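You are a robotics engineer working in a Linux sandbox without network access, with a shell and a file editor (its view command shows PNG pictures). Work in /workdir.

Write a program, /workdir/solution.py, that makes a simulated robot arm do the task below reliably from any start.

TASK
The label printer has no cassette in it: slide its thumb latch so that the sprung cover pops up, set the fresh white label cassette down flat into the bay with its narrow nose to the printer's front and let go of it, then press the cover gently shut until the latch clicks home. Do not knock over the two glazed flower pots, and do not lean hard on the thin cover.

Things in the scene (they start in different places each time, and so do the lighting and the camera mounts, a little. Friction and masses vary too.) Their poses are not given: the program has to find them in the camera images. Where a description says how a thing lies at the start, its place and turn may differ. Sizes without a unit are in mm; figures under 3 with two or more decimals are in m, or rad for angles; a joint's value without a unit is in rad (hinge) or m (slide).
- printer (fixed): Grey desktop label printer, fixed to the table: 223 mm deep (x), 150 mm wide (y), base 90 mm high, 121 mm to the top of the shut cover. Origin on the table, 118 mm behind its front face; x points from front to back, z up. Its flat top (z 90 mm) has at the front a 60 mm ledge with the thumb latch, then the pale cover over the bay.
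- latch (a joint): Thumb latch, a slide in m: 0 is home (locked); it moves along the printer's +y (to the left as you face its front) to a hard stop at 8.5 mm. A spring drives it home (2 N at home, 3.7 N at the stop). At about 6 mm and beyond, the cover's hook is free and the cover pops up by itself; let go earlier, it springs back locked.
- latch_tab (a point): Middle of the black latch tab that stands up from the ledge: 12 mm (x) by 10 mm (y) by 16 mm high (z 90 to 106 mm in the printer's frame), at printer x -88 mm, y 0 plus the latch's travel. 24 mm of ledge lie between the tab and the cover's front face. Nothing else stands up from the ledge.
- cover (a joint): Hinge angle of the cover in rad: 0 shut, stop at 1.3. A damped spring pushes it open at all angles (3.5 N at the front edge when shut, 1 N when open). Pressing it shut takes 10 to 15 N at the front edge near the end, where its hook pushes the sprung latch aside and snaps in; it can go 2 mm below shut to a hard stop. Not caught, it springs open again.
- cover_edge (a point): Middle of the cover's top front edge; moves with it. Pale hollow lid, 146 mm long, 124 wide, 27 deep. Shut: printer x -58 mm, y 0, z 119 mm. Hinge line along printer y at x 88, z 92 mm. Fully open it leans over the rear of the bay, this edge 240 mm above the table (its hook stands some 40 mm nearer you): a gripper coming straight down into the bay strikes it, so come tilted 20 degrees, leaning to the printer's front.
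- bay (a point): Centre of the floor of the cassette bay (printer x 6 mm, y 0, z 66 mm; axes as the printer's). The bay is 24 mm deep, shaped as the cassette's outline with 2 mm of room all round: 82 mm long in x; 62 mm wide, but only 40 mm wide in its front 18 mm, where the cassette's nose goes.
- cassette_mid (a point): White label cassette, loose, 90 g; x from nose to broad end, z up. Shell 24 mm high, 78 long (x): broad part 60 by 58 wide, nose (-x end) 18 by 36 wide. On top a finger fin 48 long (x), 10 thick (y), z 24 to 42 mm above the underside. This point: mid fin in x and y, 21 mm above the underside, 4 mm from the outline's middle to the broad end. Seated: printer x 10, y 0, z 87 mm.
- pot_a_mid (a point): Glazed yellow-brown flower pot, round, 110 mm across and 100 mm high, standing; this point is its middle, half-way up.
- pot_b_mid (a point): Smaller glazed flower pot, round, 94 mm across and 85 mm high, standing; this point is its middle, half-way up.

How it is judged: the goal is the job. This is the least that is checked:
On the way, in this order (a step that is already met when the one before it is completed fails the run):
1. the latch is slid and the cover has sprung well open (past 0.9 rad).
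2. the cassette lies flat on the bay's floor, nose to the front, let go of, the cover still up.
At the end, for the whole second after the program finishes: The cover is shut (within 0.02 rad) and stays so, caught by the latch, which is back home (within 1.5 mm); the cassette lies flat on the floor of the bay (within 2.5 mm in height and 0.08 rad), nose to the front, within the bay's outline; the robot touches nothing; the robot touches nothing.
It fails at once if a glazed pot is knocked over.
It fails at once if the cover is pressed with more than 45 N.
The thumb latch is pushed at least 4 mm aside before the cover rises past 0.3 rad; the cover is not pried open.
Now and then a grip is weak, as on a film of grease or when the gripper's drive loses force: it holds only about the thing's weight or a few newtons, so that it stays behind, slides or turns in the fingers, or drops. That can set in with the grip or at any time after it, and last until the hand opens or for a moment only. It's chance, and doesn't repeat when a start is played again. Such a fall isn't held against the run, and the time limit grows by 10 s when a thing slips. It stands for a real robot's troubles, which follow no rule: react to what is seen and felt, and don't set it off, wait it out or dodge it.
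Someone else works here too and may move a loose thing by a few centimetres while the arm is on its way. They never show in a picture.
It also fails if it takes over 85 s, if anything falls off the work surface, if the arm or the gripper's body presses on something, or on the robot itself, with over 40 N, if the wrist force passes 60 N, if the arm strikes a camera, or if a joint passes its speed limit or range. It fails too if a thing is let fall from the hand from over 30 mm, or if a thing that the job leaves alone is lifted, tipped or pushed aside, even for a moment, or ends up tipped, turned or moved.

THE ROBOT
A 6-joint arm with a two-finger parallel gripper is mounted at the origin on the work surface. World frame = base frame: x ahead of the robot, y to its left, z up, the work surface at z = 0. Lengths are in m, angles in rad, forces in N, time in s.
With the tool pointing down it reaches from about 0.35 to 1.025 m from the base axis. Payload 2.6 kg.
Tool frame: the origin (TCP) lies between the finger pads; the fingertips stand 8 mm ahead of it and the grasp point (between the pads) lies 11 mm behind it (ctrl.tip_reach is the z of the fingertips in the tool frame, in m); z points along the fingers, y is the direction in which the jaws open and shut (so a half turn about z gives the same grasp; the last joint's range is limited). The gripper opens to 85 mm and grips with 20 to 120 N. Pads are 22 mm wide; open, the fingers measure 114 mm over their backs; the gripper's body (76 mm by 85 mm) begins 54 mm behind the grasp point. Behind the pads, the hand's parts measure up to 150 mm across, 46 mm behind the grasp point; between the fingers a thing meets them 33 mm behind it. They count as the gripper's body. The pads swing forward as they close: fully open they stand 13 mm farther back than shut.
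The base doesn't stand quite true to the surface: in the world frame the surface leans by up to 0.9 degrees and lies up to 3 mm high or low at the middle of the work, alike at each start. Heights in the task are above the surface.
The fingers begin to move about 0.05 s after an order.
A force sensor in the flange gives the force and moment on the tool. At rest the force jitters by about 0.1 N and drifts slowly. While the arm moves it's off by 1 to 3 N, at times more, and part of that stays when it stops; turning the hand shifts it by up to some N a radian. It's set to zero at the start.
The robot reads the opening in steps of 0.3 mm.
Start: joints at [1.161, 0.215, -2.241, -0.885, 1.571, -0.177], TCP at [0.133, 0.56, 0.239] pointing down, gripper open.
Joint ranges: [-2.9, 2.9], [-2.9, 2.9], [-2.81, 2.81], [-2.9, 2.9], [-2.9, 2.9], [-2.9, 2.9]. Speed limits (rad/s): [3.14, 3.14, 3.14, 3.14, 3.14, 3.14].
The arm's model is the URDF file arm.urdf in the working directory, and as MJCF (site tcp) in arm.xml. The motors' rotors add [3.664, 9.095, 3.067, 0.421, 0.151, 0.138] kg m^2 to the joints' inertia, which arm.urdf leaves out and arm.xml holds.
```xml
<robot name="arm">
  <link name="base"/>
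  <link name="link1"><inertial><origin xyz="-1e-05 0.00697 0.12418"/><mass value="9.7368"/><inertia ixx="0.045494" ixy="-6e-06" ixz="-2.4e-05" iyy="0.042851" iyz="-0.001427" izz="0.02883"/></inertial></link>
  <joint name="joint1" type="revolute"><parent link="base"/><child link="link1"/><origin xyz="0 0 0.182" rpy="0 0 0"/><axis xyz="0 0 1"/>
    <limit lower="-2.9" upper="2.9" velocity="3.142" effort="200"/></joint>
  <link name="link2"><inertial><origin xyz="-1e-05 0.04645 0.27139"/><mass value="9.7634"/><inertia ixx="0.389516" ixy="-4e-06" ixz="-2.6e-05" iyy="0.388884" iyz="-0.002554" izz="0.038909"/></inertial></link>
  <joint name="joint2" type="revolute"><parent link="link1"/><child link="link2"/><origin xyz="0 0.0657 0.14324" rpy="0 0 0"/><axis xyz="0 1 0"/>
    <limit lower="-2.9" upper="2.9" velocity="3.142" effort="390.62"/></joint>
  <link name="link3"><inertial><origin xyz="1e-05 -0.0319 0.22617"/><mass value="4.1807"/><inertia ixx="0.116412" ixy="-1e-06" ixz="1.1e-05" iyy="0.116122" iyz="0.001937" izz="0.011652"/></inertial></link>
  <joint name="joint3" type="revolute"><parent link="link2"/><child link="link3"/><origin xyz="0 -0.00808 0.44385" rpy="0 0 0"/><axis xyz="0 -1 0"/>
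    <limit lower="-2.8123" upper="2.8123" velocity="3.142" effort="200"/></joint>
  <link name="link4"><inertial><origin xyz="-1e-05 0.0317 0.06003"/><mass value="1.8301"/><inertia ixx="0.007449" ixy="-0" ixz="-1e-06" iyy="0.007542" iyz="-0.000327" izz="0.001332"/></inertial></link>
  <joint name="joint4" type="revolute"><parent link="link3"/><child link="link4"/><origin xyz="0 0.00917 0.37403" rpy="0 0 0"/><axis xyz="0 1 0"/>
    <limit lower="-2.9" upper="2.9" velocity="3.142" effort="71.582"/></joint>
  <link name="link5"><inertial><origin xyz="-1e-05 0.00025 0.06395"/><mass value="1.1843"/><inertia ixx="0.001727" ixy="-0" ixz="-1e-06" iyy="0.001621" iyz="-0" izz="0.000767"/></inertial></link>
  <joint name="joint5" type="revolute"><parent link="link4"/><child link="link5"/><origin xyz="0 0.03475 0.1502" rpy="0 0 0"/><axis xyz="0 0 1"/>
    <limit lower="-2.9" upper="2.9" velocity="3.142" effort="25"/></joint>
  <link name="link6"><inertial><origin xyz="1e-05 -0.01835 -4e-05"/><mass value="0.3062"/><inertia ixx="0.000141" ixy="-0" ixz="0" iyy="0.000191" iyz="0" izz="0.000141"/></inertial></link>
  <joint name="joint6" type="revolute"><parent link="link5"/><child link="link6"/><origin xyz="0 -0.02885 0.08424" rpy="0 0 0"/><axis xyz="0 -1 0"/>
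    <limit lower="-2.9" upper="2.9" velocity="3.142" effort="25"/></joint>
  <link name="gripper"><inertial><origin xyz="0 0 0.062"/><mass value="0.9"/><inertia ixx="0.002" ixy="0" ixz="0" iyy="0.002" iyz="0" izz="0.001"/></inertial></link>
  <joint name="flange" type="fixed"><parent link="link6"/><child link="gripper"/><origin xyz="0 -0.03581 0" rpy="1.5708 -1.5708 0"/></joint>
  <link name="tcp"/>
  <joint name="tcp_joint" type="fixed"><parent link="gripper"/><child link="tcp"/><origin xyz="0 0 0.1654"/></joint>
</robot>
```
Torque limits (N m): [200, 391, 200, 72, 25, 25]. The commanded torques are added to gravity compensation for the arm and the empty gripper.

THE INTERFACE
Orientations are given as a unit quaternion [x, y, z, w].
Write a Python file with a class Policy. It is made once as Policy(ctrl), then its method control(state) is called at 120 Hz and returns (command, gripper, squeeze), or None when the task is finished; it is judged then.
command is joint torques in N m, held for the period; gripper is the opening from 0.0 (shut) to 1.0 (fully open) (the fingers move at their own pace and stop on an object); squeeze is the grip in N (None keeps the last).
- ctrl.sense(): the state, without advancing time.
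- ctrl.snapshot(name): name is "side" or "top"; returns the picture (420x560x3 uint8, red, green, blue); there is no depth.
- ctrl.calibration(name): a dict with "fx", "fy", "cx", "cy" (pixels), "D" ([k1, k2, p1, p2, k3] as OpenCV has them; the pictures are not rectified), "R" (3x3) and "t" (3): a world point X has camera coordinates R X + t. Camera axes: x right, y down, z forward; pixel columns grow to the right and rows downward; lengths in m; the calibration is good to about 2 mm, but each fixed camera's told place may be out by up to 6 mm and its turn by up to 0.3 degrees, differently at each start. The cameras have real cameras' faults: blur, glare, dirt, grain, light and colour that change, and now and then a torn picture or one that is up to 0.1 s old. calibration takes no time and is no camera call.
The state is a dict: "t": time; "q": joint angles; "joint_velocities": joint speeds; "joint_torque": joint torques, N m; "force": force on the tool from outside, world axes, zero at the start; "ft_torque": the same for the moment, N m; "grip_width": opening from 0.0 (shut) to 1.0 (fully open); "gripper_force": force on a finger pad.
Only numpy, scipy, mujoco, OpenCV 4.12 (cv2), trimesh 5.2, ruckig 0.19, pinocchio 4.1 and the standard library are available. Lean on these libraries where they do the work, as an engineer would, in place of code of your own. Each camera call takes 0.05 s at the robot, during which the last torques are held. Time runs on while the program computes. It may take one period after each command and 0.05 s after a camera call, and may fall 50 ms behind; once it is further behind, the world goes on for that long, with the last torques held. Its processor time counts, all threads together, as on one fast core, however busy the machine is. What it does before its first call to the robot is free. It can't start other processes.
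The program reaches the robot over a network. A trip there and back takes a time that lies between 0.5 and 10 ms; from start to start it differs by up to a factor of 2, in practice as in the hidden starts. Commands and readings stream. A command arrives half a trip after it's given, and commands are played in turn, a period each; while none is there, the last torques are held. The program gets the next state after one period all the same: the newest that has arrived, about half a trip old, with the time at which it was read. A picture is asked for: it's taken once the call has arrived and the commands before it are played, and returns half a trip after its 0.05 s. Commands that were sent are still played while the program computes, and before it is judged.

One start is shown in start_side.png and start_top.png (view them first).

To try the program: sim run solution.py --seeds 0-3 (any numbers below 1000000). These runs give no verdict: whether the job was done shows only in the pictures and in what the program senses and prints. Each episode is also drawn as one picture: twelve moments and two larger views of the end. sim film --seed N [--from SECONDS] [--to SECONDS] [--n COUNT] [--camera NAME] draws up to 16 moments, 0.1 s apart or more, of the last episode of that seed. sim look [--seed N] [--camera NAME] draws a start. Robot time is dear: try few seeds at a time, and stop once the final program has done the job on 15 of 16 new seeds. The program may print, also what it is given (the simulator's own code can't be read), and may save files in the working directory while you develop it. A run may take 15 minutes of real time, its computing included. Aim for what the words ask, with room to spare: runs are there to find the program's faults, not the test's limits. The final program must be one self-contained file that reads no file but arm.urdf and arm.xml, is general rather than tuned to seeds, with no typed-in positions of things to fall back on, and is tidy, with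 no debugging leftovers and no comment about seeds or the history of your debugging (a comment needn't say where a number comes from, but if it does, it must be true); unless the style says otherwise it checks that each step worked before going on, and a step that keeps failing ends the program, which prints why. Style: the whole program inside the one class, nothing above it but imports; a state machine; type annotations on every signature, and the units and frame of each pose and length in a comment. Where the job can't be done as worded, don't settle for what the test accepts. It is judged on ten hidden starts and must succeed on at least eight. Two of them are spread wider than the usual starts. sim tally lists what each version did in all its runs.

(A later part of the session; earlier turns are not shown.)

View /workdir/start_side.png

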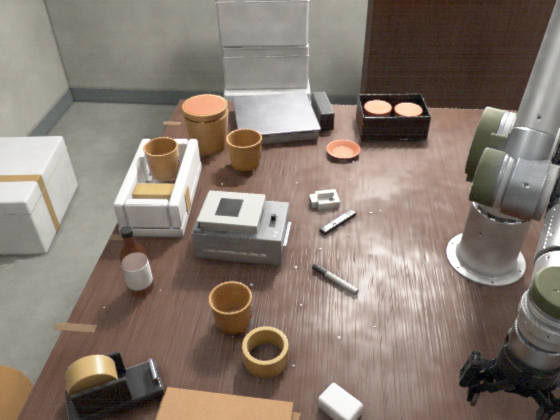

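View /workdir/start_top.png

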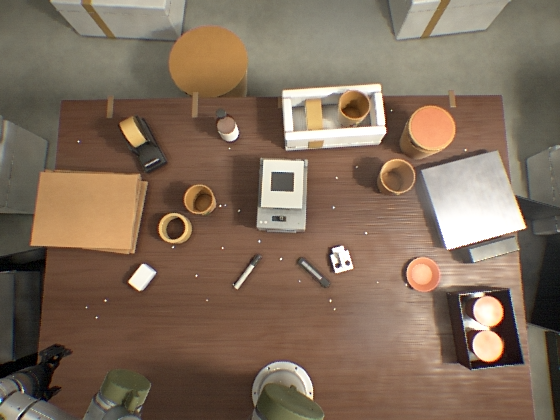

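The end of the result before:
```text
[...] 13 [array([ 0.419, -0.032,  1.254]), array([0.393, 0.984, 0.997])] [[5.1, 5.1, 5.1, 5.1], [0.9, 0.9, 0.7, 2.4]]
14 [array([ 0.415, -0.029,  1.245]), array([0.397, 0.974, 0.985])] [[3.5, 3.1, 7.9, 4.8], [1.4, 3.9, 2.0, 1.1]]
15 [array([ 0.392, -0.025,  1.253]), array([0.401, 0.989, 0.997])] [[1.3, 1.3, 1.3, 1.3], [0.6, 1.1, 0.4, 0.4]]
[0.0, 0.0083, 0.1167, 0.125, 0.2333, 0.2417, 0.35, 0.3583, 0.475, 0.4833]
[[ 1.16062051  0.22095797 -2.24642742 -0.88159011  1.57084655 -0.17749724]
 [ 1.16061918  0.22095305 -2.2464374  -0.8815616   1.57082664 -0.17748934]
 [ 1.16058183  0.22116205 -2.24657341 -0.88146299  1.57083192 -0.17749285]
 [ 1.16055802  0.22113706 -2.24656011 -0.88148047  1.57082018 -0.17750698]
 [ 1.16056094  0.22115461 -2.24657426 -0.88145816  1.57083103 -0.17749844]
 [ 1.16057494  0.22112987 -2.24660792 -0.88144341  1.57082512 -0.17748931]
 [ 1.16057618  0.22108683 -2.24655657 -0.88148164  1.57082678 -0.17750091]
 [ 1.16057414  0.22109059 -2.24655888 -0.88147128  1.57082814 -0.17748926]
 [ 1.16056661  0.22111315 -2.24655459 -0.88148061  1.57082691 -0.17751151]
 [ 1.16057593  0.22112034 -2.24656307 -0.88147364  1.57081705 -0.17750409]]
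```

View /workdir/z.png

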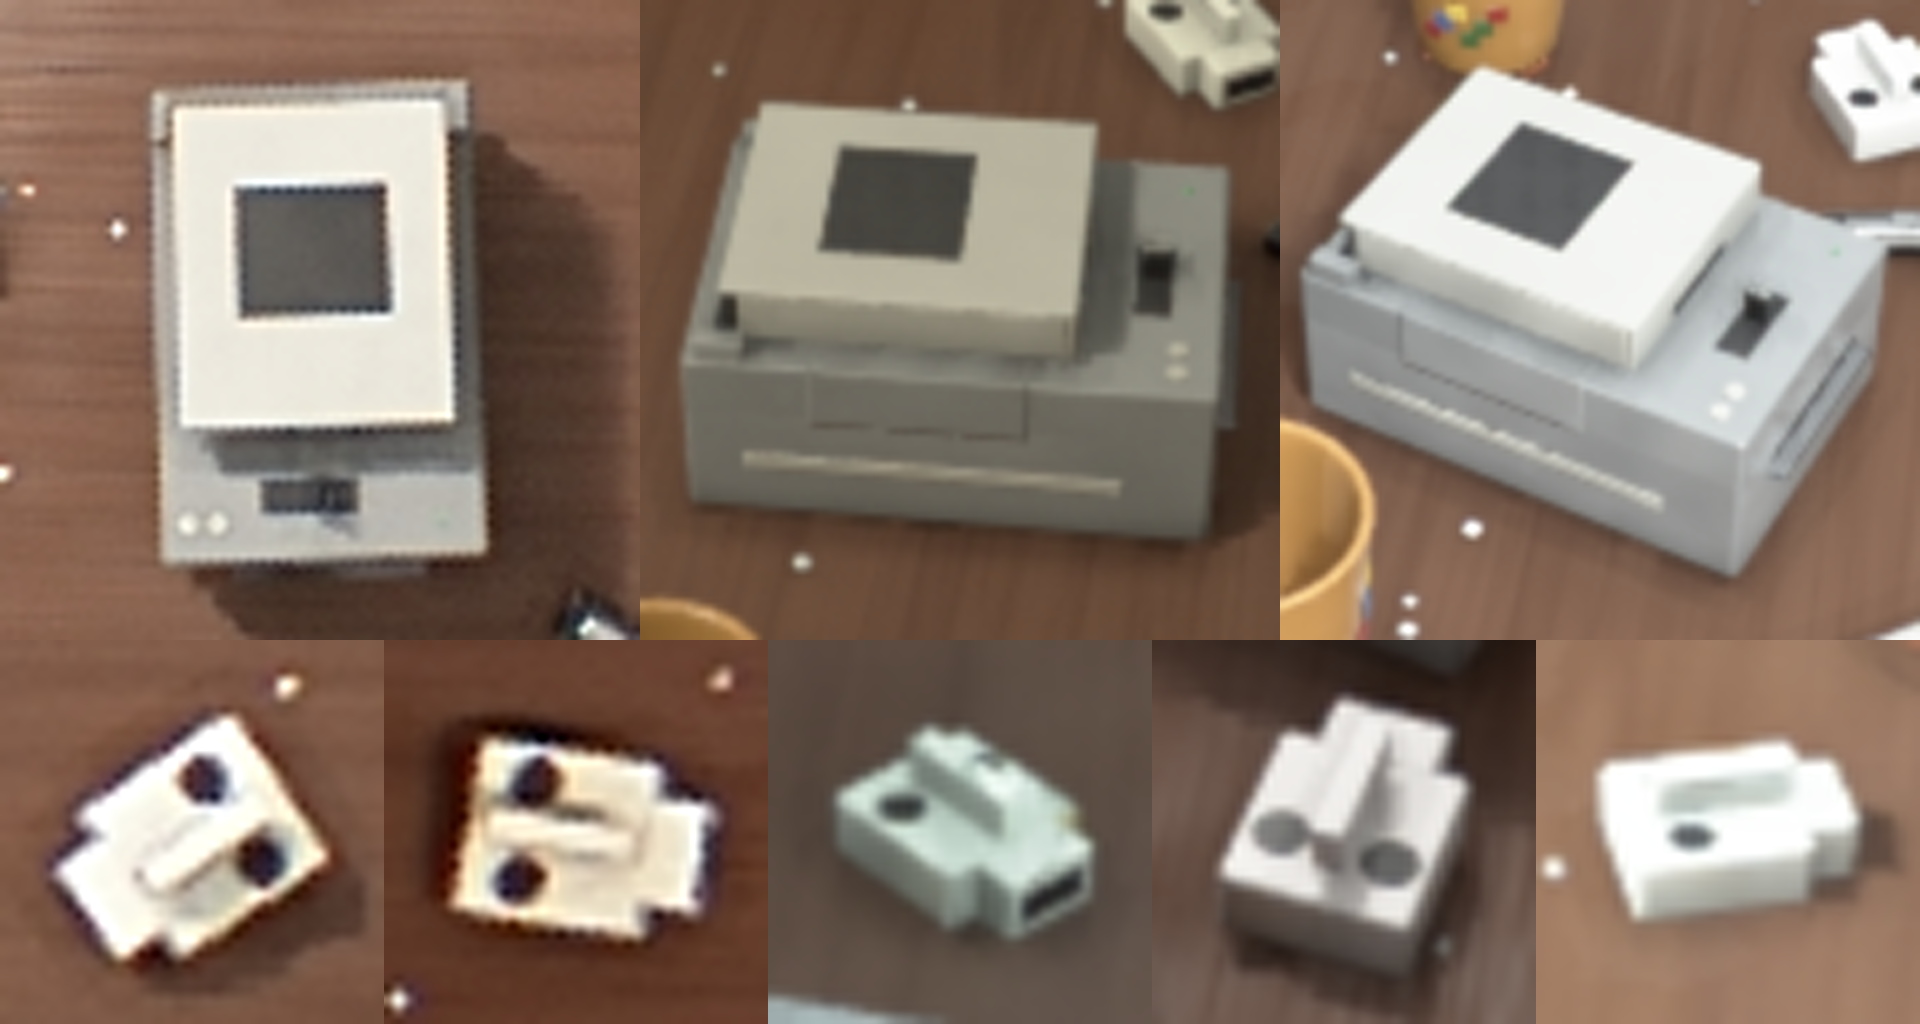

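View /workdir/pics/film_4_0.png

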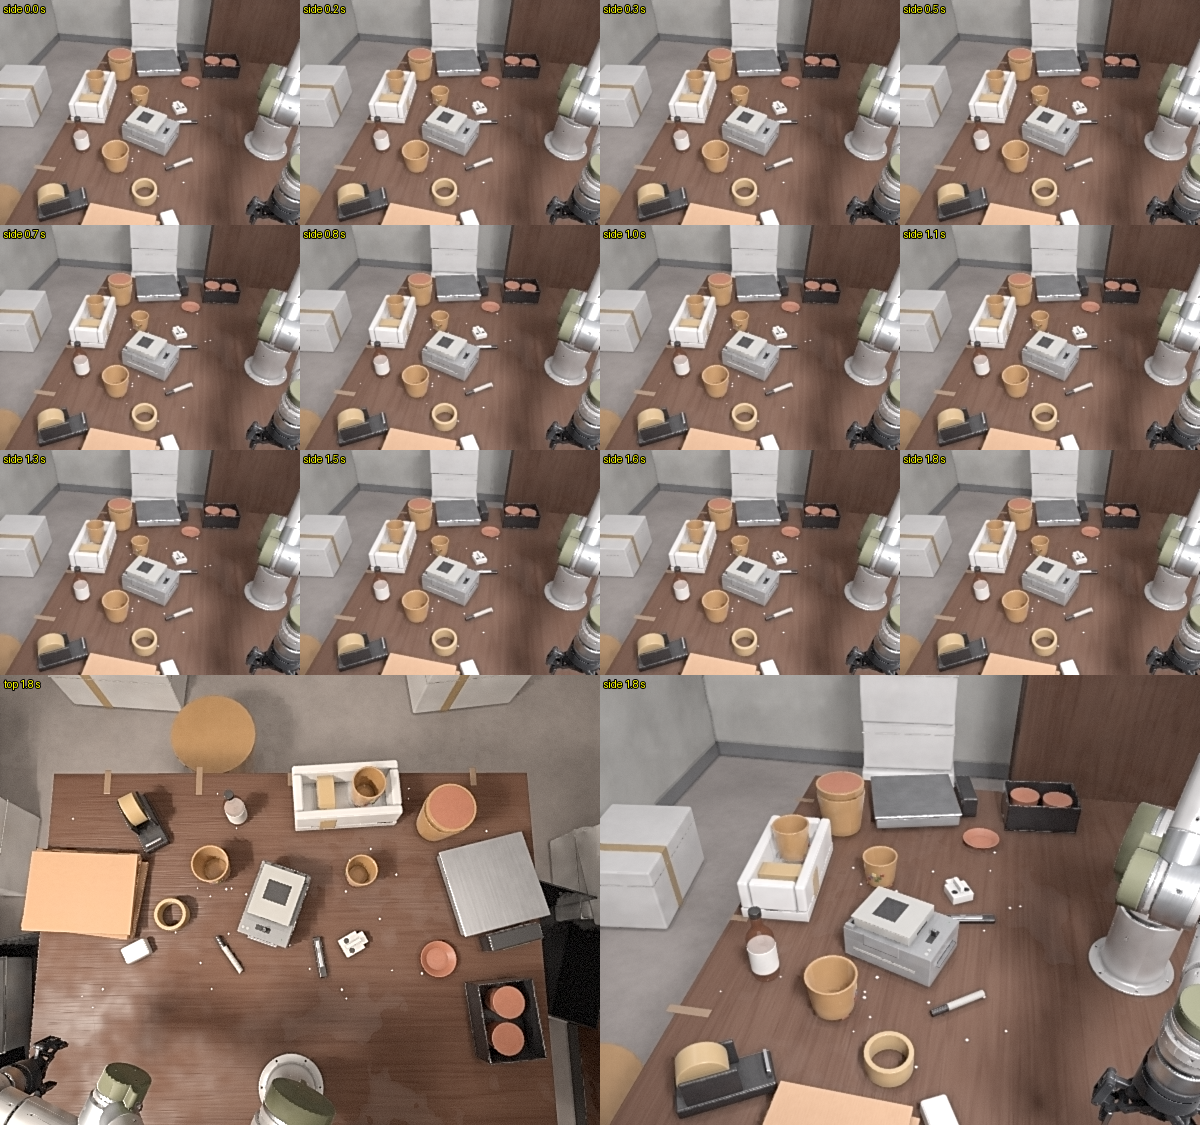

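```bash
cd /workdir; cat > v0.py <<'E'
import pickle,cv2,numpy as np
from scipy.optimize import minimize
def load(s,cam):
    d=pickle.load(open(f'data/s{s}.pkl','rb')); c=d['cal'][cam]
    K=np.array([[c['fx'],0,c['cx']],[0,c['fy'],c['cy']],[0,0,1]])
    im=cv2.undistort(np.median(d[cam],0).astype(np.float32),K,c['D'])
    return im,K@np.c_[c['R'],c['t']]
def T(x,y,z,a):
    c,s=np.cos(a),np.sin(a); return np.array([[c,-s,0,x],[s,c,0,y],[0,0,1,z],[0,0,0,1]])
def ortho(im,P,Tw,x0,x1,y0,y1,z,r):
    H=P@Tw@np.array([[r,0,x0],[0,r,y0],[0,0,z],[0,0,1]])
    return cv2.warpPerspective(im,H,(round((x1-x0)/r)+1,round((y1-y0)/r)+1),flags=cv2.INTER_CUBIC|cv2.WARP_INVERSE_MAP)
def tmpl(rects,discs,a,r,n):
    g=(np.arange(2*n+1)-n)*r; X,Y=np.meshgrid(g,g); x=X*np.cos(a)+Y*np.sin(a); y=-X*np.sin(a)+Y*np.cos(a)
    t=np.zeros_like(x)
    for x0,x1,w,v in rects: t[(x>x0)&(x<x1)&(abs(y)<w)]=v
    for cx,cy,rr in discs: t[np.hypot(x-cx,y-cy)<rr]=0
    return cv2.GaussianBlur(t.astype(np.float32),(0,0),.7)
def find(g,P,rects,discs,z,r,n,step):
    o=ortho(g,P,np.eye(4),.2,1.,-.6,.6,z,r); best=[]
    for a in np.arange(0,2*np.pi,step):
        m=cv2.matchTemplate(o,tmpl(rects,discs,a,r,n),cv2.TM_CCOEFF_NORMED); _,v,_,l=cv2.minMaxLoc(m)
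        best.append((v,.2+(l[0]+n)*r,-.6+(l[1]+n)*r,a))
    return max(best)
def fit(g,P,poly,z,p0):
    pts=[];ns=[]
    for a,b in zip(poly,np.roll(poly,-1,0)):
        L=np.linalg.norm(b-a);t=(b-a)/L
        for u in np.arange(.003,L-.002,.002): pts.append(a+u*t); ns.append([t[1],-t[0]])
    pts=np.array(pts);ns=np.array(ns)
    def val(p,q):
        u=(P@T(p[0]/1e3,p[1]/1e3,0,p[2]/50)@np.c_[q,np.full(len(q),z),np.ones(len(q))].T); u=(u[:2]/u[2]).astype(np.float32)
        return cv2.remap(g,u[0][None],u[1][None],cv2.INTER_CUBIC).mean()
    x0=np.array([p0[0]*1e3,p0[1]*1e3,p0[2]*50])
    r=minimize(lambda p:val(p,pts+.002*ns)-val(p,pts-.002*ns),x0,method='Nelder-Mead',options=dict(initial_simplex=x0+np.vstack([np.zeros(3),2*np.eye(3)]),xatol=.02))
    return r.x/[1e3,1e3,50]
if __name__=='__main__':
  A=[];B=[];C=[]
  for s in range(16):
    im,P=load(s,'top'); g=im[...,1:].mean(2)
    p=find(g,P,[(-.118,.105,.075,.5),(-.058,.088,.062,1),(-.01,.05,.033,.1)],[],.12,.004,32,np.radians(5))
    c=find(g,P,[(-.021,.039,.029,1),(-.039,0,.018,1)],[(.018,.017,.008),(.018,-.017,.008)],.024,.003,18,np.radians(10))
    pp=fit(g,P,np.array([[-58,-62],[88,-62],[88,62],[-58,62]])/1e3,.119,p[1:])
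    cc=fit(g,P,np.array([[-39,-18],[-21,-18],[-21,-29],[39,-29],[39,29],[-21,29],[-21,18],[-39,18]])/1e3,.02,c[1:])
    Tp=T(pp[0],pp[1],0,pp[2]);Tc=T(cc[0],cc[1],0,cc[2]); rel=np.linalg.inv(Tp)@Tc
    print(s,np.round(p,3),np.round(pp,3),np.round(c,3),np.round(cc,3),'rel',np.round(rel[:2,3],3),round(np.degrees(np.arctan2(rel[1,0],rel[0,0]))))
    A.append(ortho(im,P,Tp,-.14,.14,-.1,.1,.12,.0005));B.append(ortho(im,P,Tp,-.14,.14,-.1,.1,.09,.0005));C.append(ortho(im,P,Tc,-.056,.056,-.04,.04,.024,.0002))
  out=[]
  for L,st in((A,20),(B,20),(C,25)):
    m=np.clip(np.mean(L,0),0,255).astype(np.uint8)[...,::-1]; m=cv2.resize(m,None,fx=1,fy=1).copy()
    m[200%st::st,280%st::st]=(0,0,255); m[198:203,278:283]=(0,255,0); out.append(m)
  cv2.imwrite('z.png',np.hstack(out)); np.savez('avg.npz',A=np.mean(A,0),B=np.mean(B,0),C=np.mean(C,0))
E
python v0.py
python - <<'E'
import mujoco,numpy as np
m=mujoco.MjModel.from_xml_path('/workdir/arm.xml');d=mujoco.MjData(m)
for q in ([1.161, 0.215, -2.241, -0.885, 1.571, -0.177],[1.16056,0.2211,-2.24656,-0.88147,1.57083,-0.1775]):
    d.qpos[:]=q;mujoco.mj_forward(m,d);print(d.site_xpos,d.site_xmat.reshape(3,3).round(3),d.qfrc_bias,d.xpos.round(3))
E
```

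View /workdir/z.png

```text
0 [0.854 0.548 0.044 5.934] [0.548 0.044 5.941] [ 0.959  0.425 -0.189  2.094] [ 0.426 -0.19   2.083] rel [-0.037 -0.261] 139
1 [ 8.900e-01  6.000e-01 -4.000e-03  6.109e+00] [ 6.030e-01 -5.000e-03  6.105e+00] [ 0.948  0.482 -0.249  5.585] [ 0.484 -0.249  5.525] rel [-0.074 -0.262] -33
2 [ 0.903  0.62  -0.132  6.021] [ 0.62  -0.133  5.995] [ 0.942  0.551 -0.327  5.934] [ 0.552 -0.328  5.971] rel [-0.01  -0.206] -1
3 [0.888 0.532 0.032 0.087] [0.532 0.032 0.055] [ 0.909  0.44  -0.24   5.236] [ 0.44  -0.242  5.315] rel [-0.107 -0.269] -59
4 [0.862 0.512 0.068 6.021] [0.514 0.069 5.983] [ 0.914  0.506 -0.375  4.014] [ 0.506 -0.377  4.067] rel [ 0.124 -0.428] -110
5 [0.875 0.536 0.036 6.109] [0.539 0.034 6.126] [0.886 0.494 0.294 4.189] [0.493 0.293 4.181] rel [-0.086  0.248] -111
6 [ 0.878  0.572 -0.028  6.196] [ 0.574 -0.028  6.197] [0.923 0.485 0.372 5.934] [0.484 0.374 5.871] rel [-0.124  0.393] -19
7 [0.897 0.52  0.152 6.109] [0.519 0.152 6.092] [ 0.943  0.437 -0.294  0.349] [ 0.438 -0.293  0.3  ] rel [ 0.005 -0.452] 28
8 [0.909 0.56  0.068 0.175] [0.562 0.07  0.195] [0.923 0.512 0.288 1.396] [0.513 0.29  1.443] rel [-0.005  0.225] 71
9 [ 0.845  0.576 -0.036  0.175] [ 0.577 -0.04   0.189] [0.862 0.452 0.309 1.396] [0.453 0.309 1.423] rel [-0.056  0.365] 71
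10 [ 0.89   0.596 -0.124  6.021] [ 0.599 -0.126  6.033] [ 0.95   0.41  -0.237  5.934] [ 0.41  -0.237  5.863] rel [-0.155 -0.154] -10
11 [0.7   0.56  0.04  5.934] [0.567 0.044 5.947] [0.875 0.338 0.498 5.411] [0.338 0.501 5.388] rel [-0.368  0.357] -32
12 [0.892 0.488 0.132 6.109] [0.488 0.135 6.055] [ 0.902  0.638 -0.222  0.349] [ 0.64  -0.223  0.374] rel [ 0.229 -0.314] 35
13 [0.879 0.564 0.08  6.109] [0.565 0.08  6.113] [ 0.938  0.458 -0.249  1.047] [ 0.457 -0.249  1.021] rel [-0.051 -0.343] 68
14 [0.839 0.6   0.06  0.262] [0.6   0.059 0.254] [0.926 0.473 0.396 1.745] [0.474 0.398 1.725] rel [-0.037  0.36 ] 84
15 [ 0.899  0.552 -0.016  5.934] [ 0.551 -0.016  5.963] [0.943 0.482 0.165 1.396] [0.483 0.166 1.399] rel [-0.121  0.152] 98
[[0.13229013 0.55951713 0.23924757]] [[ 0.231  0.973 -0.   ]
 [ 0.973 -0.231 -0.   ]
 [-0.    -0.    -1.   ]] [ 0.00000000e+00 -3.53659500e+01  2.20168569e+01 -6.33943324e+00
  1.50261389e-04  2.31223493e-08] [[ 0.     0.     0.   ]
 [ 0.     0.     0.182]
 [-0.06   0.026  0.325]
 [-0.015  0.11   0.759]
 [ 0.071  0.331  0.469]
 [ 0.099  0.482  0.469]
 [ 0.132  0.56   0.44 ]
 [ 0.132  0.56   0.405]]
[[0.13086893 0.55552698 0.23238666]] [[ 0.231  0.973 -0.006]
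 [ 0.973 -0.231 -0.014]
 [-0.015 -0.003 -1.   ]] [ 0.00000000e+00 -3.54942196e+01  2.17724619e+01 -6.31958952e+00
 -6.35097404e-05 -1.54838821e-07] [[ 0.     0.     0.   ]
 [ 0.     0.     0.182]
 [-0.06   0.026  0.325]
 [-0.014  0.112  0.758]
 [ 0.071  0.33   0.466]
 [ 0.099  0.482  0.464]
 [ 0.132  0.558  0.434]
 [ 0.132  0.558  0.398]]
```

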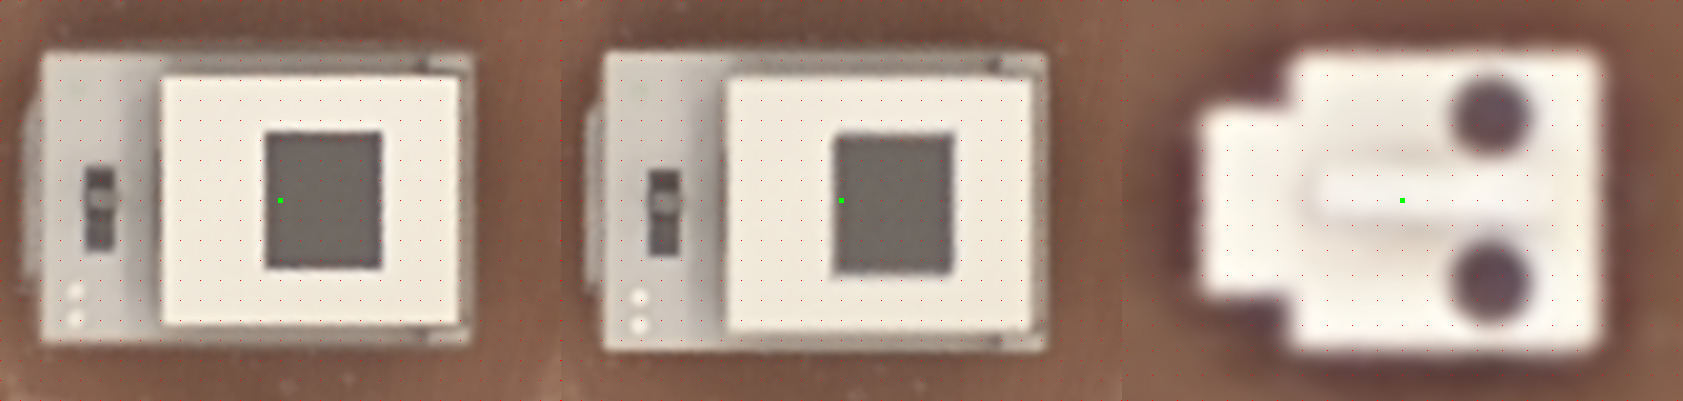

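```bash
cd /workdir; cat > idt.py <<'E'
import numpy as np, pickle, mujoco
class Policy:
    def __init__(s, ctrl):
        s.m=mujoco.MjModel.from_xml_path('arm.xml'); s.d=mujoco.MjData(s.m); s.log=[]; s.q0=None; s.I=np.zeros(6)
    def control(s, st):
        t=st['t'];q=st['q'];v=st['joint_velocities']
        if s.q0 is None: s.q0=q.copy()
        qa=np.array([0,.2,-2.0,-.95,1.571,0.3])
        segs=[(0.2,1.8,qa-s.q0),(2.5,1.,np.full(6,.03)),(3.8,1.,-np.full(6,.03)),(5.1,1.,np.array([.3,-.15,.3,.3,.5,.9])),(6.4,1.,-np.array([.3,-.15,.3,.3,.5,.9]))]
        r=s.q0.copy();rv=np.zeros(6);ra=np.zeros(6)
        for t0,T,dq in segs:
            u=np.clip((t-t0)/T,0,1); r+=dq*(10*u**3-15*u**4+6*u**5); rv+=dq*30*u*u*(1-u)**2/T; ra+=dq*(60*u-180*u*u+120*u**3)/T/T
        s.d.qpos[:]=q;s.d.qvel[:]=0;mujoco.mj_forward(s.m,s.d);g=s.d.qfrc_bias.copy();s.d.qvel[:]=rv;mujoco.mj_forward(s.m,s.d);c=s.d.qfrc_bias-g
        M=np.zeros((6,6))
        for i in range(6): mujoco.mj_mulM(s.m,s.d,M[i],np.eye(6)[i])
        w=np.array([14,14,14,18,20,20.]);e=r-q; s.I+=e/120*w**3*.2
        tau=M@(ra+w*w*e+1.6*w*(rv-v)+s.I)+c
        if t>7.8: tau=tau+np.array([12,20,12,3,1.5,1.5])*np.sin(2*np.pi*(2*(t-7.8)+4*(t-7.8)**2))*(t<10.3)
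        s.log.append(dict(st,r=r,rv=rv,ra=ra,tau=tau,M=M,g=g,c=c))
        if t>10.8:
            pickle.dump(s.log,open('data/id.pkl','wb')); return None
        return tau,(1.0 if t<3 else .4 if t<5 else 0.),40
E
sim run idt.py --seeds 3
cat > plot.py <<'E'
import cv2,numpy as np
def plot(t,rows,fn='z.png',W=1800,H=190):
    cols=[(200,0,0),(0,150,0),(0,0,220),(160,160,0),(180,0,180),(0,140,200)];out=[]
    t=np.asarray(t)
    for name,Y in rows:
        Y=np.asarray(Y,float).reshape(len(t),-1);im=np.full((H,W,3),255,np.uint8);lo,hi=np.nanmin(Y),np.nanmax(Y)+1e-9
        X=(t-t[0])/(t[-1]-t[0])*(W-70)+60
        for k in np.arange(np.ceil(t[0]),t[-1],1 if t[-1]-t[0]<30 else 2):
            x=int((k-t[0])/(t[-1]-t[0])*(W-70)+60);cv2.line(im,(x,0),(x,H),(225,)*3);cv2.putText(im,f'{k:g}',(x,H-3),0,.4,(0,0,0))
        for v in list(np.linspace(lo,hi,5))+([0] if lo<0<hi else []):
            y=int(H-12-(v-lo)/(hi-lo)*(H-24));cv2.line(im,(60,y),(W,y),(225,)*3 if v else (150,)*3);cv2.putText(im,f'{v:.3g}',(0,y+4),0,.4,(0,0,0))
        for j in range(Y.shape[1]): cv2.polylines(im,[(np.c_[X,H-12-(Y[:,j]-lo)/(hi-lo)*(H-24)]*16).astype(np.int32)],False,cols[j%6],1,cv2.LINE_AA,4)
        cv2.putText(im,name,(70,14),0,.5,(0,0,0));out.append(im)
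    cv2.imwrite(fn,np.vstack(out))
E
python - <<'E'
import pickle,numpy as np
from plot import plot
L=pickle.load(open('data/id.pkl','rb'));G={k:np.array([l[k] for l in L]) for k in L[0]};t=G['t']
fr=G['tau']-np.einsum('nij,nj->ni',G['M'],G['ra'])-G['c'];fr[t>7.8]=0
dq=np.gradient(G['q'],t,axis=0)
plot(t,[('e123',(G['r']-G['q'])[:,:3]*1e3),('e456',(G['r']-G['q'])[:,3:]*1e3),('fr123',fr[:,:3]),('fr456',fr[:,3:]),('v-dq',(G['joint_velocities']-dq)[:,:3]),('jt-g',G['joint_torque']-G['g']),('F',G['force']),('Mom',G['ft_torque']),('w',G['grip_width'])])
print(np.unique(np.diff(t).round(4),return_counts=True))
E
```

View /workdir/z.png

```text
seed 3: ran (12.11 s)
  peaks (forces smoothed over 0.04 s; joint_speed as a share of its limit): {'wrist_N': 3.82, 'joint_speed': 0.56}
seed 3 drawn, picture: /workdir/pics/film_21_3.png
1 run
(array([0.0083, 0.0084]), array([865, 432]))
```

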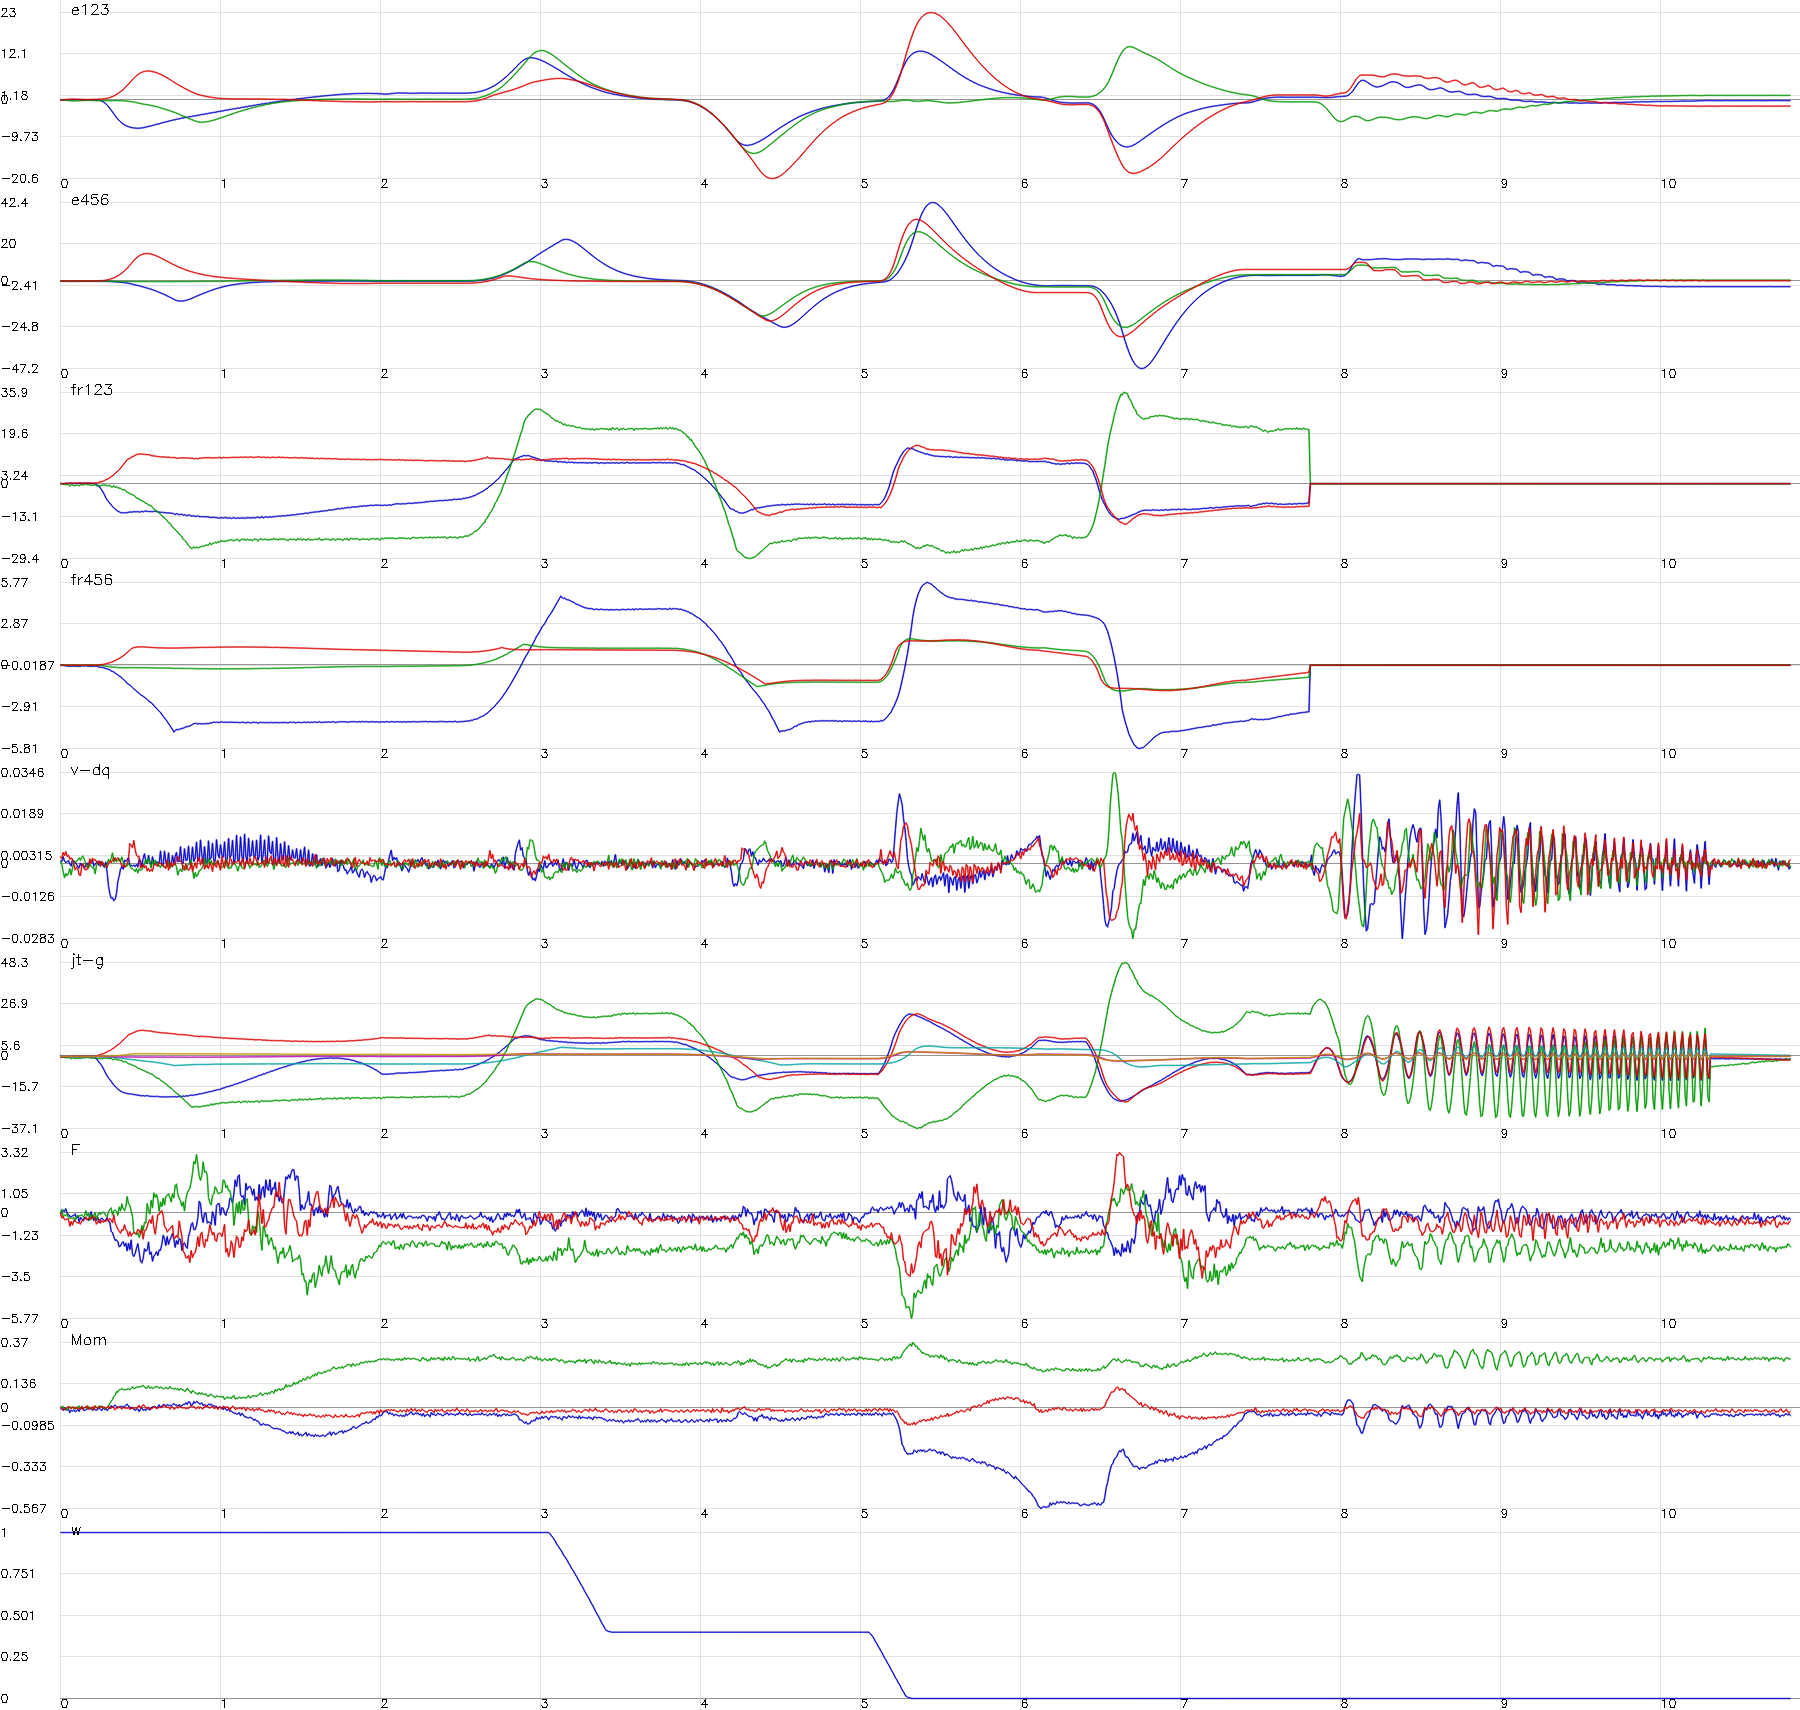

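```bash
cd /workdir; python - <<'E'
import pickle,numpy as np
from plot import plot
from scipy.signal import savgol_filter as sg
L=pickle.load(open('data/id.pkl','rb'));G={k:np.array([l[k] for l in L]) for k in L[0]};t=G['t']
jt=G['joint_torque']-G['g'];m=(t>8)&(t<10.2);i=np.where(m)[0]
for j in range(6):
    A=np.stack([G['tau'][i-k,j] for k in range(5)]+[np.ones(len(i))],1);print(j,np.linalg.lstsq(A,jt[i,j],rcond=None)[0].round(2))
v=G['joint_velocities'];a=sg(G['q'],13,3,deriv=2,delta=1/120,axis=0)
fr=jt-np.einsum('nij,nj->ni',G['M'],a)-G['c']
for j in range(6):
    k=(abs(v[:,j])>.015)&(t<7.8);s=np.sign(v[k,j]);A=np.c_[s,v[k,j],np.ones(k.sum()),a[k,j]]
    x=np.linalg.lstsq(A,fr[k,j],rcond=None)[0];print(j,x.round(2),np.std(A@x-fr[k,j]).round(2),G['g'][k,j].mean().round(1),np.diag(G['M'][400])[j].round(2))
k=(t>2.4)&(t<5.1)|(t>7.7)&(t<9.3);tt=np.arange(k.sum())/120
plot(tt,[(f'v{j} dq',np.c_[v[k,j],np.gradient(G['q'],t,axis=0)[k,j]]) for j in (0,1,3,5)]+[('fr',fr[k][:,:3]),('fr',fr[k][:,3:]),('q',G['q'][k][:,:3]-G['q'][k][0,:3])])
print(G['q'][t>10.5].std(0),v[t>10.5].std(0))
E
```

View /workdir/z.png

```text
0 [ 0.05  0.8   0.26 -0.18  0.07 -0.62]
1 [ 0.01  0.95  0.06 -0.03  0.02  0.41]
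2 [ 0.    0.96  0.05 -0.04  0.02  0.07]
3 [ 0.03  0.87  0.18 -0.14  0.06  0.03]
4 [ 0.02  0.93  0.09 -0.06  0.02 -0.01]
5 [ 0.04  0.87  0.15 -0.1   0.03 -0.  ]
0 [ 8.31  4.08 -0.55 -0.83] 0.19 0.0 5.71
1 [21.74 16.94  0.22 -1.91] 0.74 -37.8 12.61
2 [ 9.34  4.62  0.   -0.41] 0.24 26.7 4.51
3 [ 3.95  0.98  0.02 -0.07] 0.03 -6.4 0.57
4 [ 1.19  0.51 -0.03 -0.02] 0.01 0.2 0.17
5 [ 1.06  0.39  0.   -0.01] 0.01 0.0 0.14
[8.43834422e-06 9.86781698e-06 8.73164702e-06 9.56452968e-06
 7.62881263e-06 9.33133070e-06] [0.0006386  0.00069282 0.0005622  0.00057295 0.000566   0.00053264]
```

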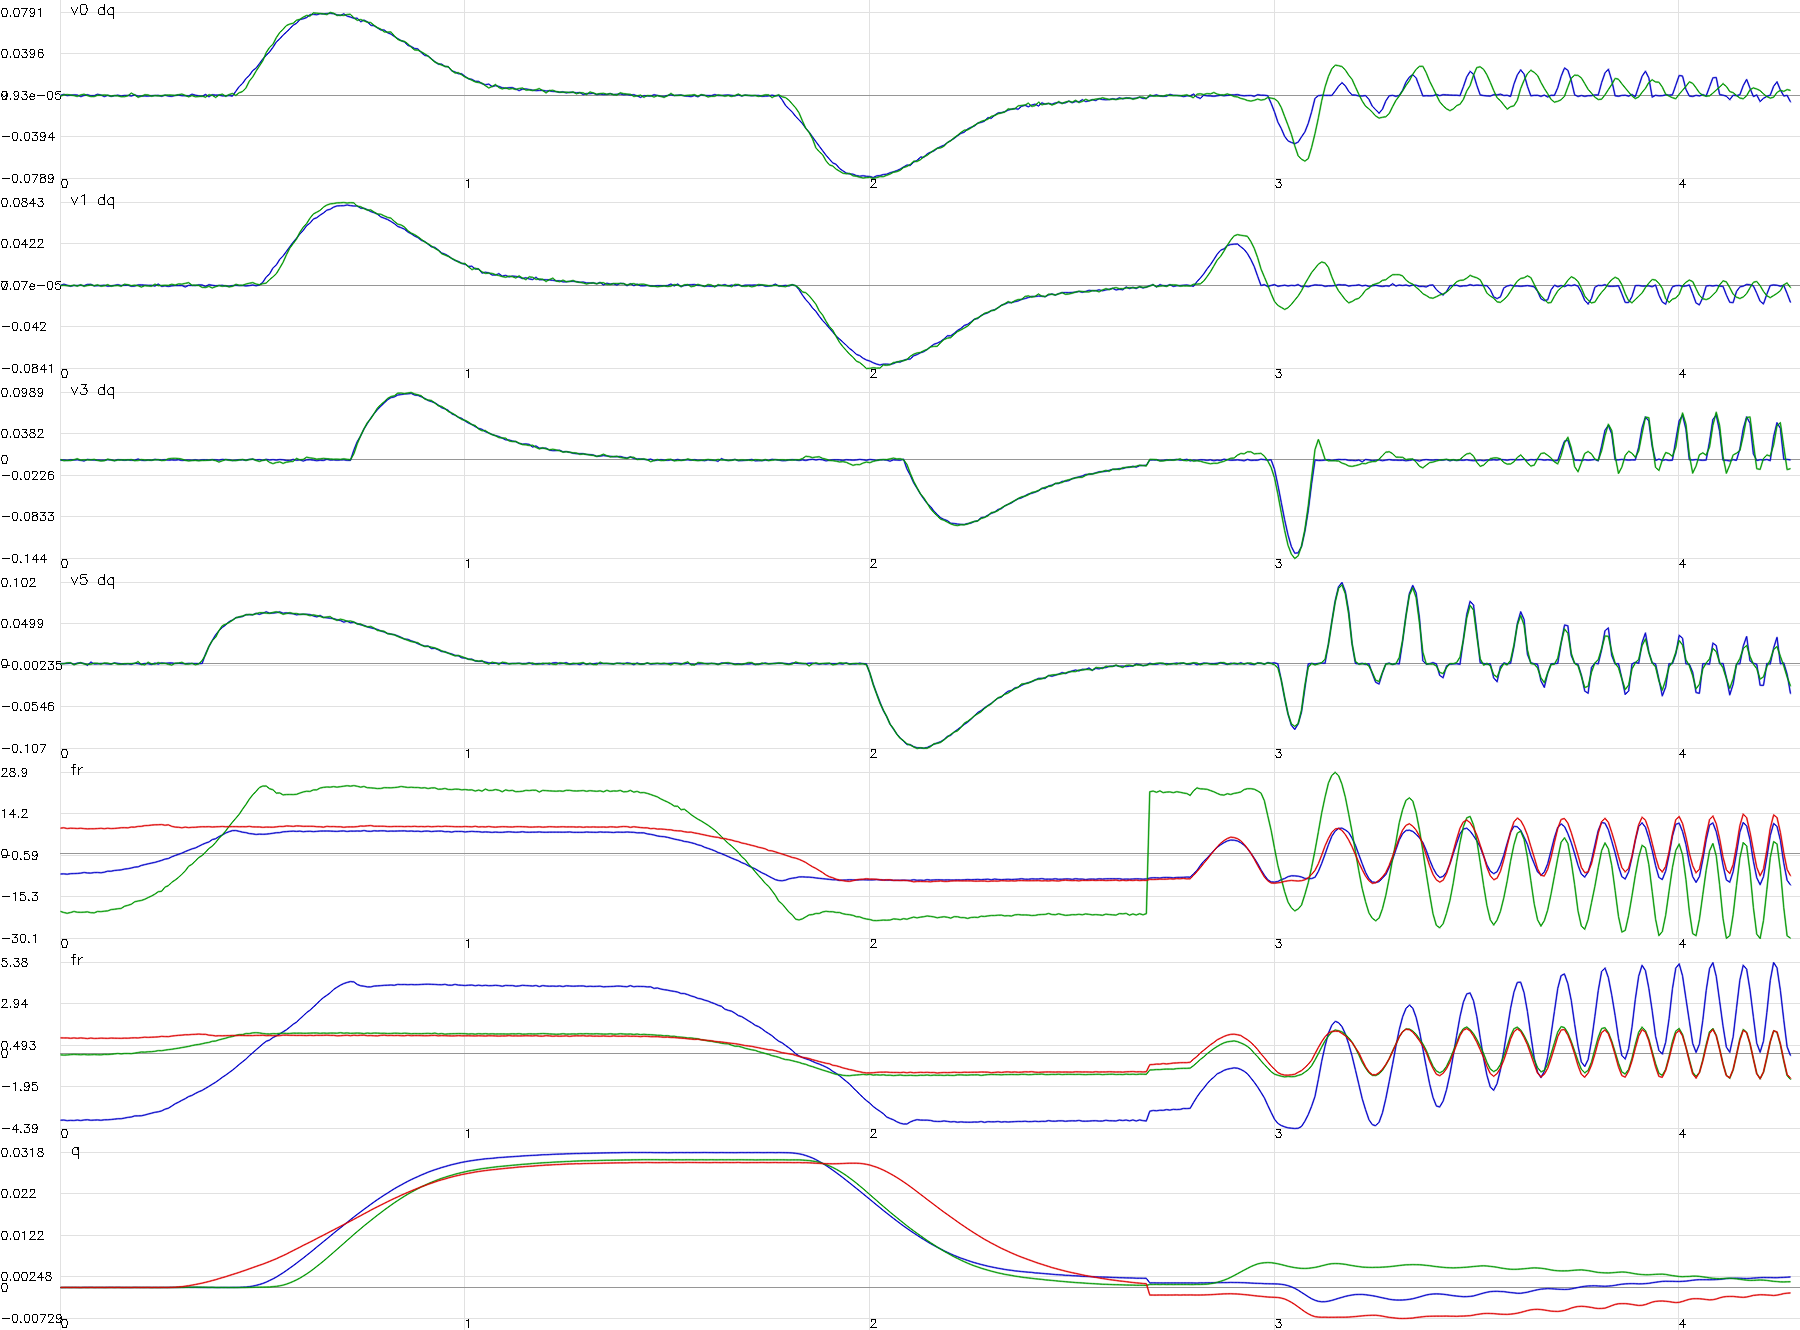

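```bash
cd /workdir; cat > tune.py <<'E'
import numpy as np,mujoco,pickle,sys
from plot import plot
m=mujoco.MjModel.from_xml_path('arm.xml');d=mujoco.MjData(m);B=m.dof_armature.copy()
def MM(q):
    d.qpos[:]=q;mujoco.mj_forward(m,d);M=np.zeros((6,6))
    for i in range(6): mujoco.mj_mulM(m,d,M[i],np.eye(6)[i])
    J=np.zeros((6,6));mujoco.mj_jacSite(m,d,J[:3],J[3:],0);return M,J
K=np.array([5000,5900,4000,1800,600,600.]);FC=np.array([8.3,21.5,9.3,3.95,1.19,1.06]);FV=np.array([4,12,4.6,1,.5,.4])
q0=np.array([0,.0,-2.0,-.9,1.571,0.]);M,J=MM(q0);Ml=M-np.diag(B)+np.eye(6)*.002;Mi=np.linalg.inv(Ml);D=.1*np.sqrt(K*np.diag(Ml))
def run(w,z,ki,lam,v0,ff,delay,fs,log=False):
    q=np.zeros(6);v=np.zeros(6);th=np.zeros(6);om=np.zeros(6);I=np.zeros(6);buf=[np.zeros(6)]*(delay+1);E=[];T=[]
    Ji=np.linalg.inv(J);segs=[(.1,.8,[.1,.1,0,0,0,.5]),(1.3,.5,[0,0,-.02,0,0,0]),(2.1,1.,[-.01,0,0,0,0,0]),(3.4,.3,[0,-.003,0,0,0,0]),(4.,1.5,[0,0,.03,0,0,0])]
    rng=np.random.default_rng(0);h=1/120/10;Md=np.diag(M)
    for n in range(720):
        t=n/120;r=np.zeros(6);rv=r.copy();ra=r.copy()
        for t0,TT,dx in segs:
            dq=Ji@dx;u=min(max((t-t0)/TT,0),1); r+=dq*(10*u**3-15*u**4+6*u**5); rv+=dq*30*u*u*(1-u)**2/TT; ra+=dq*(60*u-180*u*u+120*u**3)/TT/TT
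        e=r-q;vm=om+rng.normal(0,6e-4,6);I=np.clip(I+e*ki*w*w*Md/120,-.5*FC,.5*FC)
        tau=M@ra+Md*(w*w*e+2*z*w*(rv-vm))+I+ff*FC*np.tanh((rv+lam*e)/v0)+FV*rv
        E.append(J@e);T.append(tau)
        for k in range(10):
            buf.append(tau);u=buf.pop(0)
            s=K*(th-q)+D*(om-v);v=v+h*(Mi@s);free=om+h*(u-s-FV*om)/B
            om=np.sign(free)*np.maximum(abs(free)-h*FC*fs/B,0);q=q+h*v;th=th+h*om
    E=np.array(E)*1e3
    if log: return E,np.array(T)
    n=np.linalg.norm(E[:,:3],axis=1);return n[:150].max().round(2),n[150:].max().round(2),n[150:].mean().round(2),n[-30:].max().round(2),abs(E[:,3:]).max().round(1)
if __name__=='__main__':
  for w in ([20,20,22,30,35,35],[25,25,28,40,40,40]):
   for z in (.7,1.):
    for lam,v0 in ((0,.003),(5,.004),(10,.004),(10,.01)):
      print(w,z,lam,v0,[tuple(map(float,run(np.array(w),z,3,lam,v0,.9,dl,fs))) for dl,fs in ((5,1),(15,1.25),(15,.75))],flush=True)
E
python tune.py
```

```text
[20, 20, 22, 30, 35, 35] 0.7 0 0.003 [(0.82, 1.8, 1.05, 1.47, 4.8), (1.84, 2.55, 1.49, 1.82, 4.9), (1.05, 3.56, 0.57, 0.56, 5.9)]
[20, 20, 22, 30, 35, 35] 0.7 5 0.004 [(0.86, 1.77, 0.61, 0.53, 4.6), (1.84, 2.67, 0.89, 0.68, 4.9), (1.11, 1.62, 0.42, 0.47, 5.0)]
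[20, 20, 22, 30, 35, 35] 0.7 10 0.004 [(0.85, 1.62, 0.52, 0.48, 4.2), (1.84, 2.42, 0.7, 0.52, 4.9), (1.06, 1.73, 0.44, 0.43, 3.6)]
[20, 20, 22, 30, 35, 35] 0.7 10 0.01 [(0.97, 1.83, 0.69, 0.78, 4.2), (1.92, 2.74, 0.94, 0.91, 5.0), (1.17, 2.47, 0.75, 0.94, 5.3)]
[20, 20, 22, 30, 35, 35] 1.0 0 0.003 [(0.78, 1.6, 1.02, 1.47, 4.0), (1.5, 2.2, 1.44, 1.81, 3.8), (0.96, 2.48, 0.52, 0.46, 4.1)]
[20, 20, 22, 30, 35, 35] 1.0 5 0.004 [(0.81, 1.4, 0.58, 0.53, 3.9), (1.5, 2.09, 0.81, 0.62, 3.8), (0.97, 1.34, 0.35, 0.43, 3.5)]
[20, 20, 22, 30, 35, 35] 1.0 10 0.004 [(0.8, 1.28, 0.51, 0.46, 3.6), (1.5, 2.01, 0.68, 0.5, 4.0), (0.97, 1.33, 0.33, 0.43, 3.0)]
[20, 20, 22, 30, 35, 35] 1.0 10 0.01 [(0.9, 1.32, 0.65, 0.76, 3.5), (1.58, 2.09, 0.88, 0.89, 3.9), (1.09, 2.02, 0.58, 0.84, 5.0)]
[25, 25, 28, 40, 40, 40] 0.7 0 0.003 [(0.91, 1.63, 0.85, 1.24, 3.7), (3.38, 6.77, 2.25, 2.33, 12.2), (2.67, 8.19, 2.39, 2.31, 15.1)]
[25, 25, 28, 40, 40, 40] 0.7 5 0.004 [(0.95, 1.56, 0.63, 0.89, 3.6), (3.39, 8.33, 2.46, 3.9, 15.3), (4.34, 15688.51, 1563.1, 15688.51, 28795.9)]
[25, 25, 28, 40, 40, 40] 0.7 10 0.004 [(1.07, 1.6, 0.61, 0.54, 3.5), (3.39, 8.69, 2.6, 5.35, 15.9), (5.55, 20881.38, 2072.41, 20881.38, 38349.3)]
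[25, 25, 28, 40, 40, 40] 0.7 10 0.01 [(0.99, 4.81, 1.32, 3.5, 8.8), (3.59, 18.73, 4.29, 18.73, 33.8), (4.72, 17737.44, 1774.33, 17737.44, 32558.6)]
[25, 25, 28, 40, 40, 40] 1.0 0 0.003 [(0.8, 1.24, 0.78, 1.06, 3.2), (1.47, 2.17, 0.93, 1.01, 4.1), (1.18, 2.43, 0.62, 0.33, 4.6)]
[25, 25, 28, 40, 40, 40] 1.0 5 0.004 [(0.76, 1.28, 0.51, 0.5, 3.2), (1.47, 2.25, 0.66, 0.45, 4.0), (1.2, 3378.85, 92.56, 3378.85, 15065.6)]
[25, 25, 28, 40, 40, 40] 1.0 10 0.004 [(0.76, 1.35, 0.5, 0.57, 3.1), (1.47, 2.13, 0.73, 0.78, 4.0), (1.57, 8026651.75, 184468.11, 8026651.75, 36702514.6)]
[25, 25, 28, 40, 40, 40] 1.0 10 0.01 [(0.85, 1.62, 0.68, 1.02, 2.8), (1.56, 4.75, 1.35, 2.71, 8.5), (1.3, 184.9, 23.48, 184.9, 475.2)]
```

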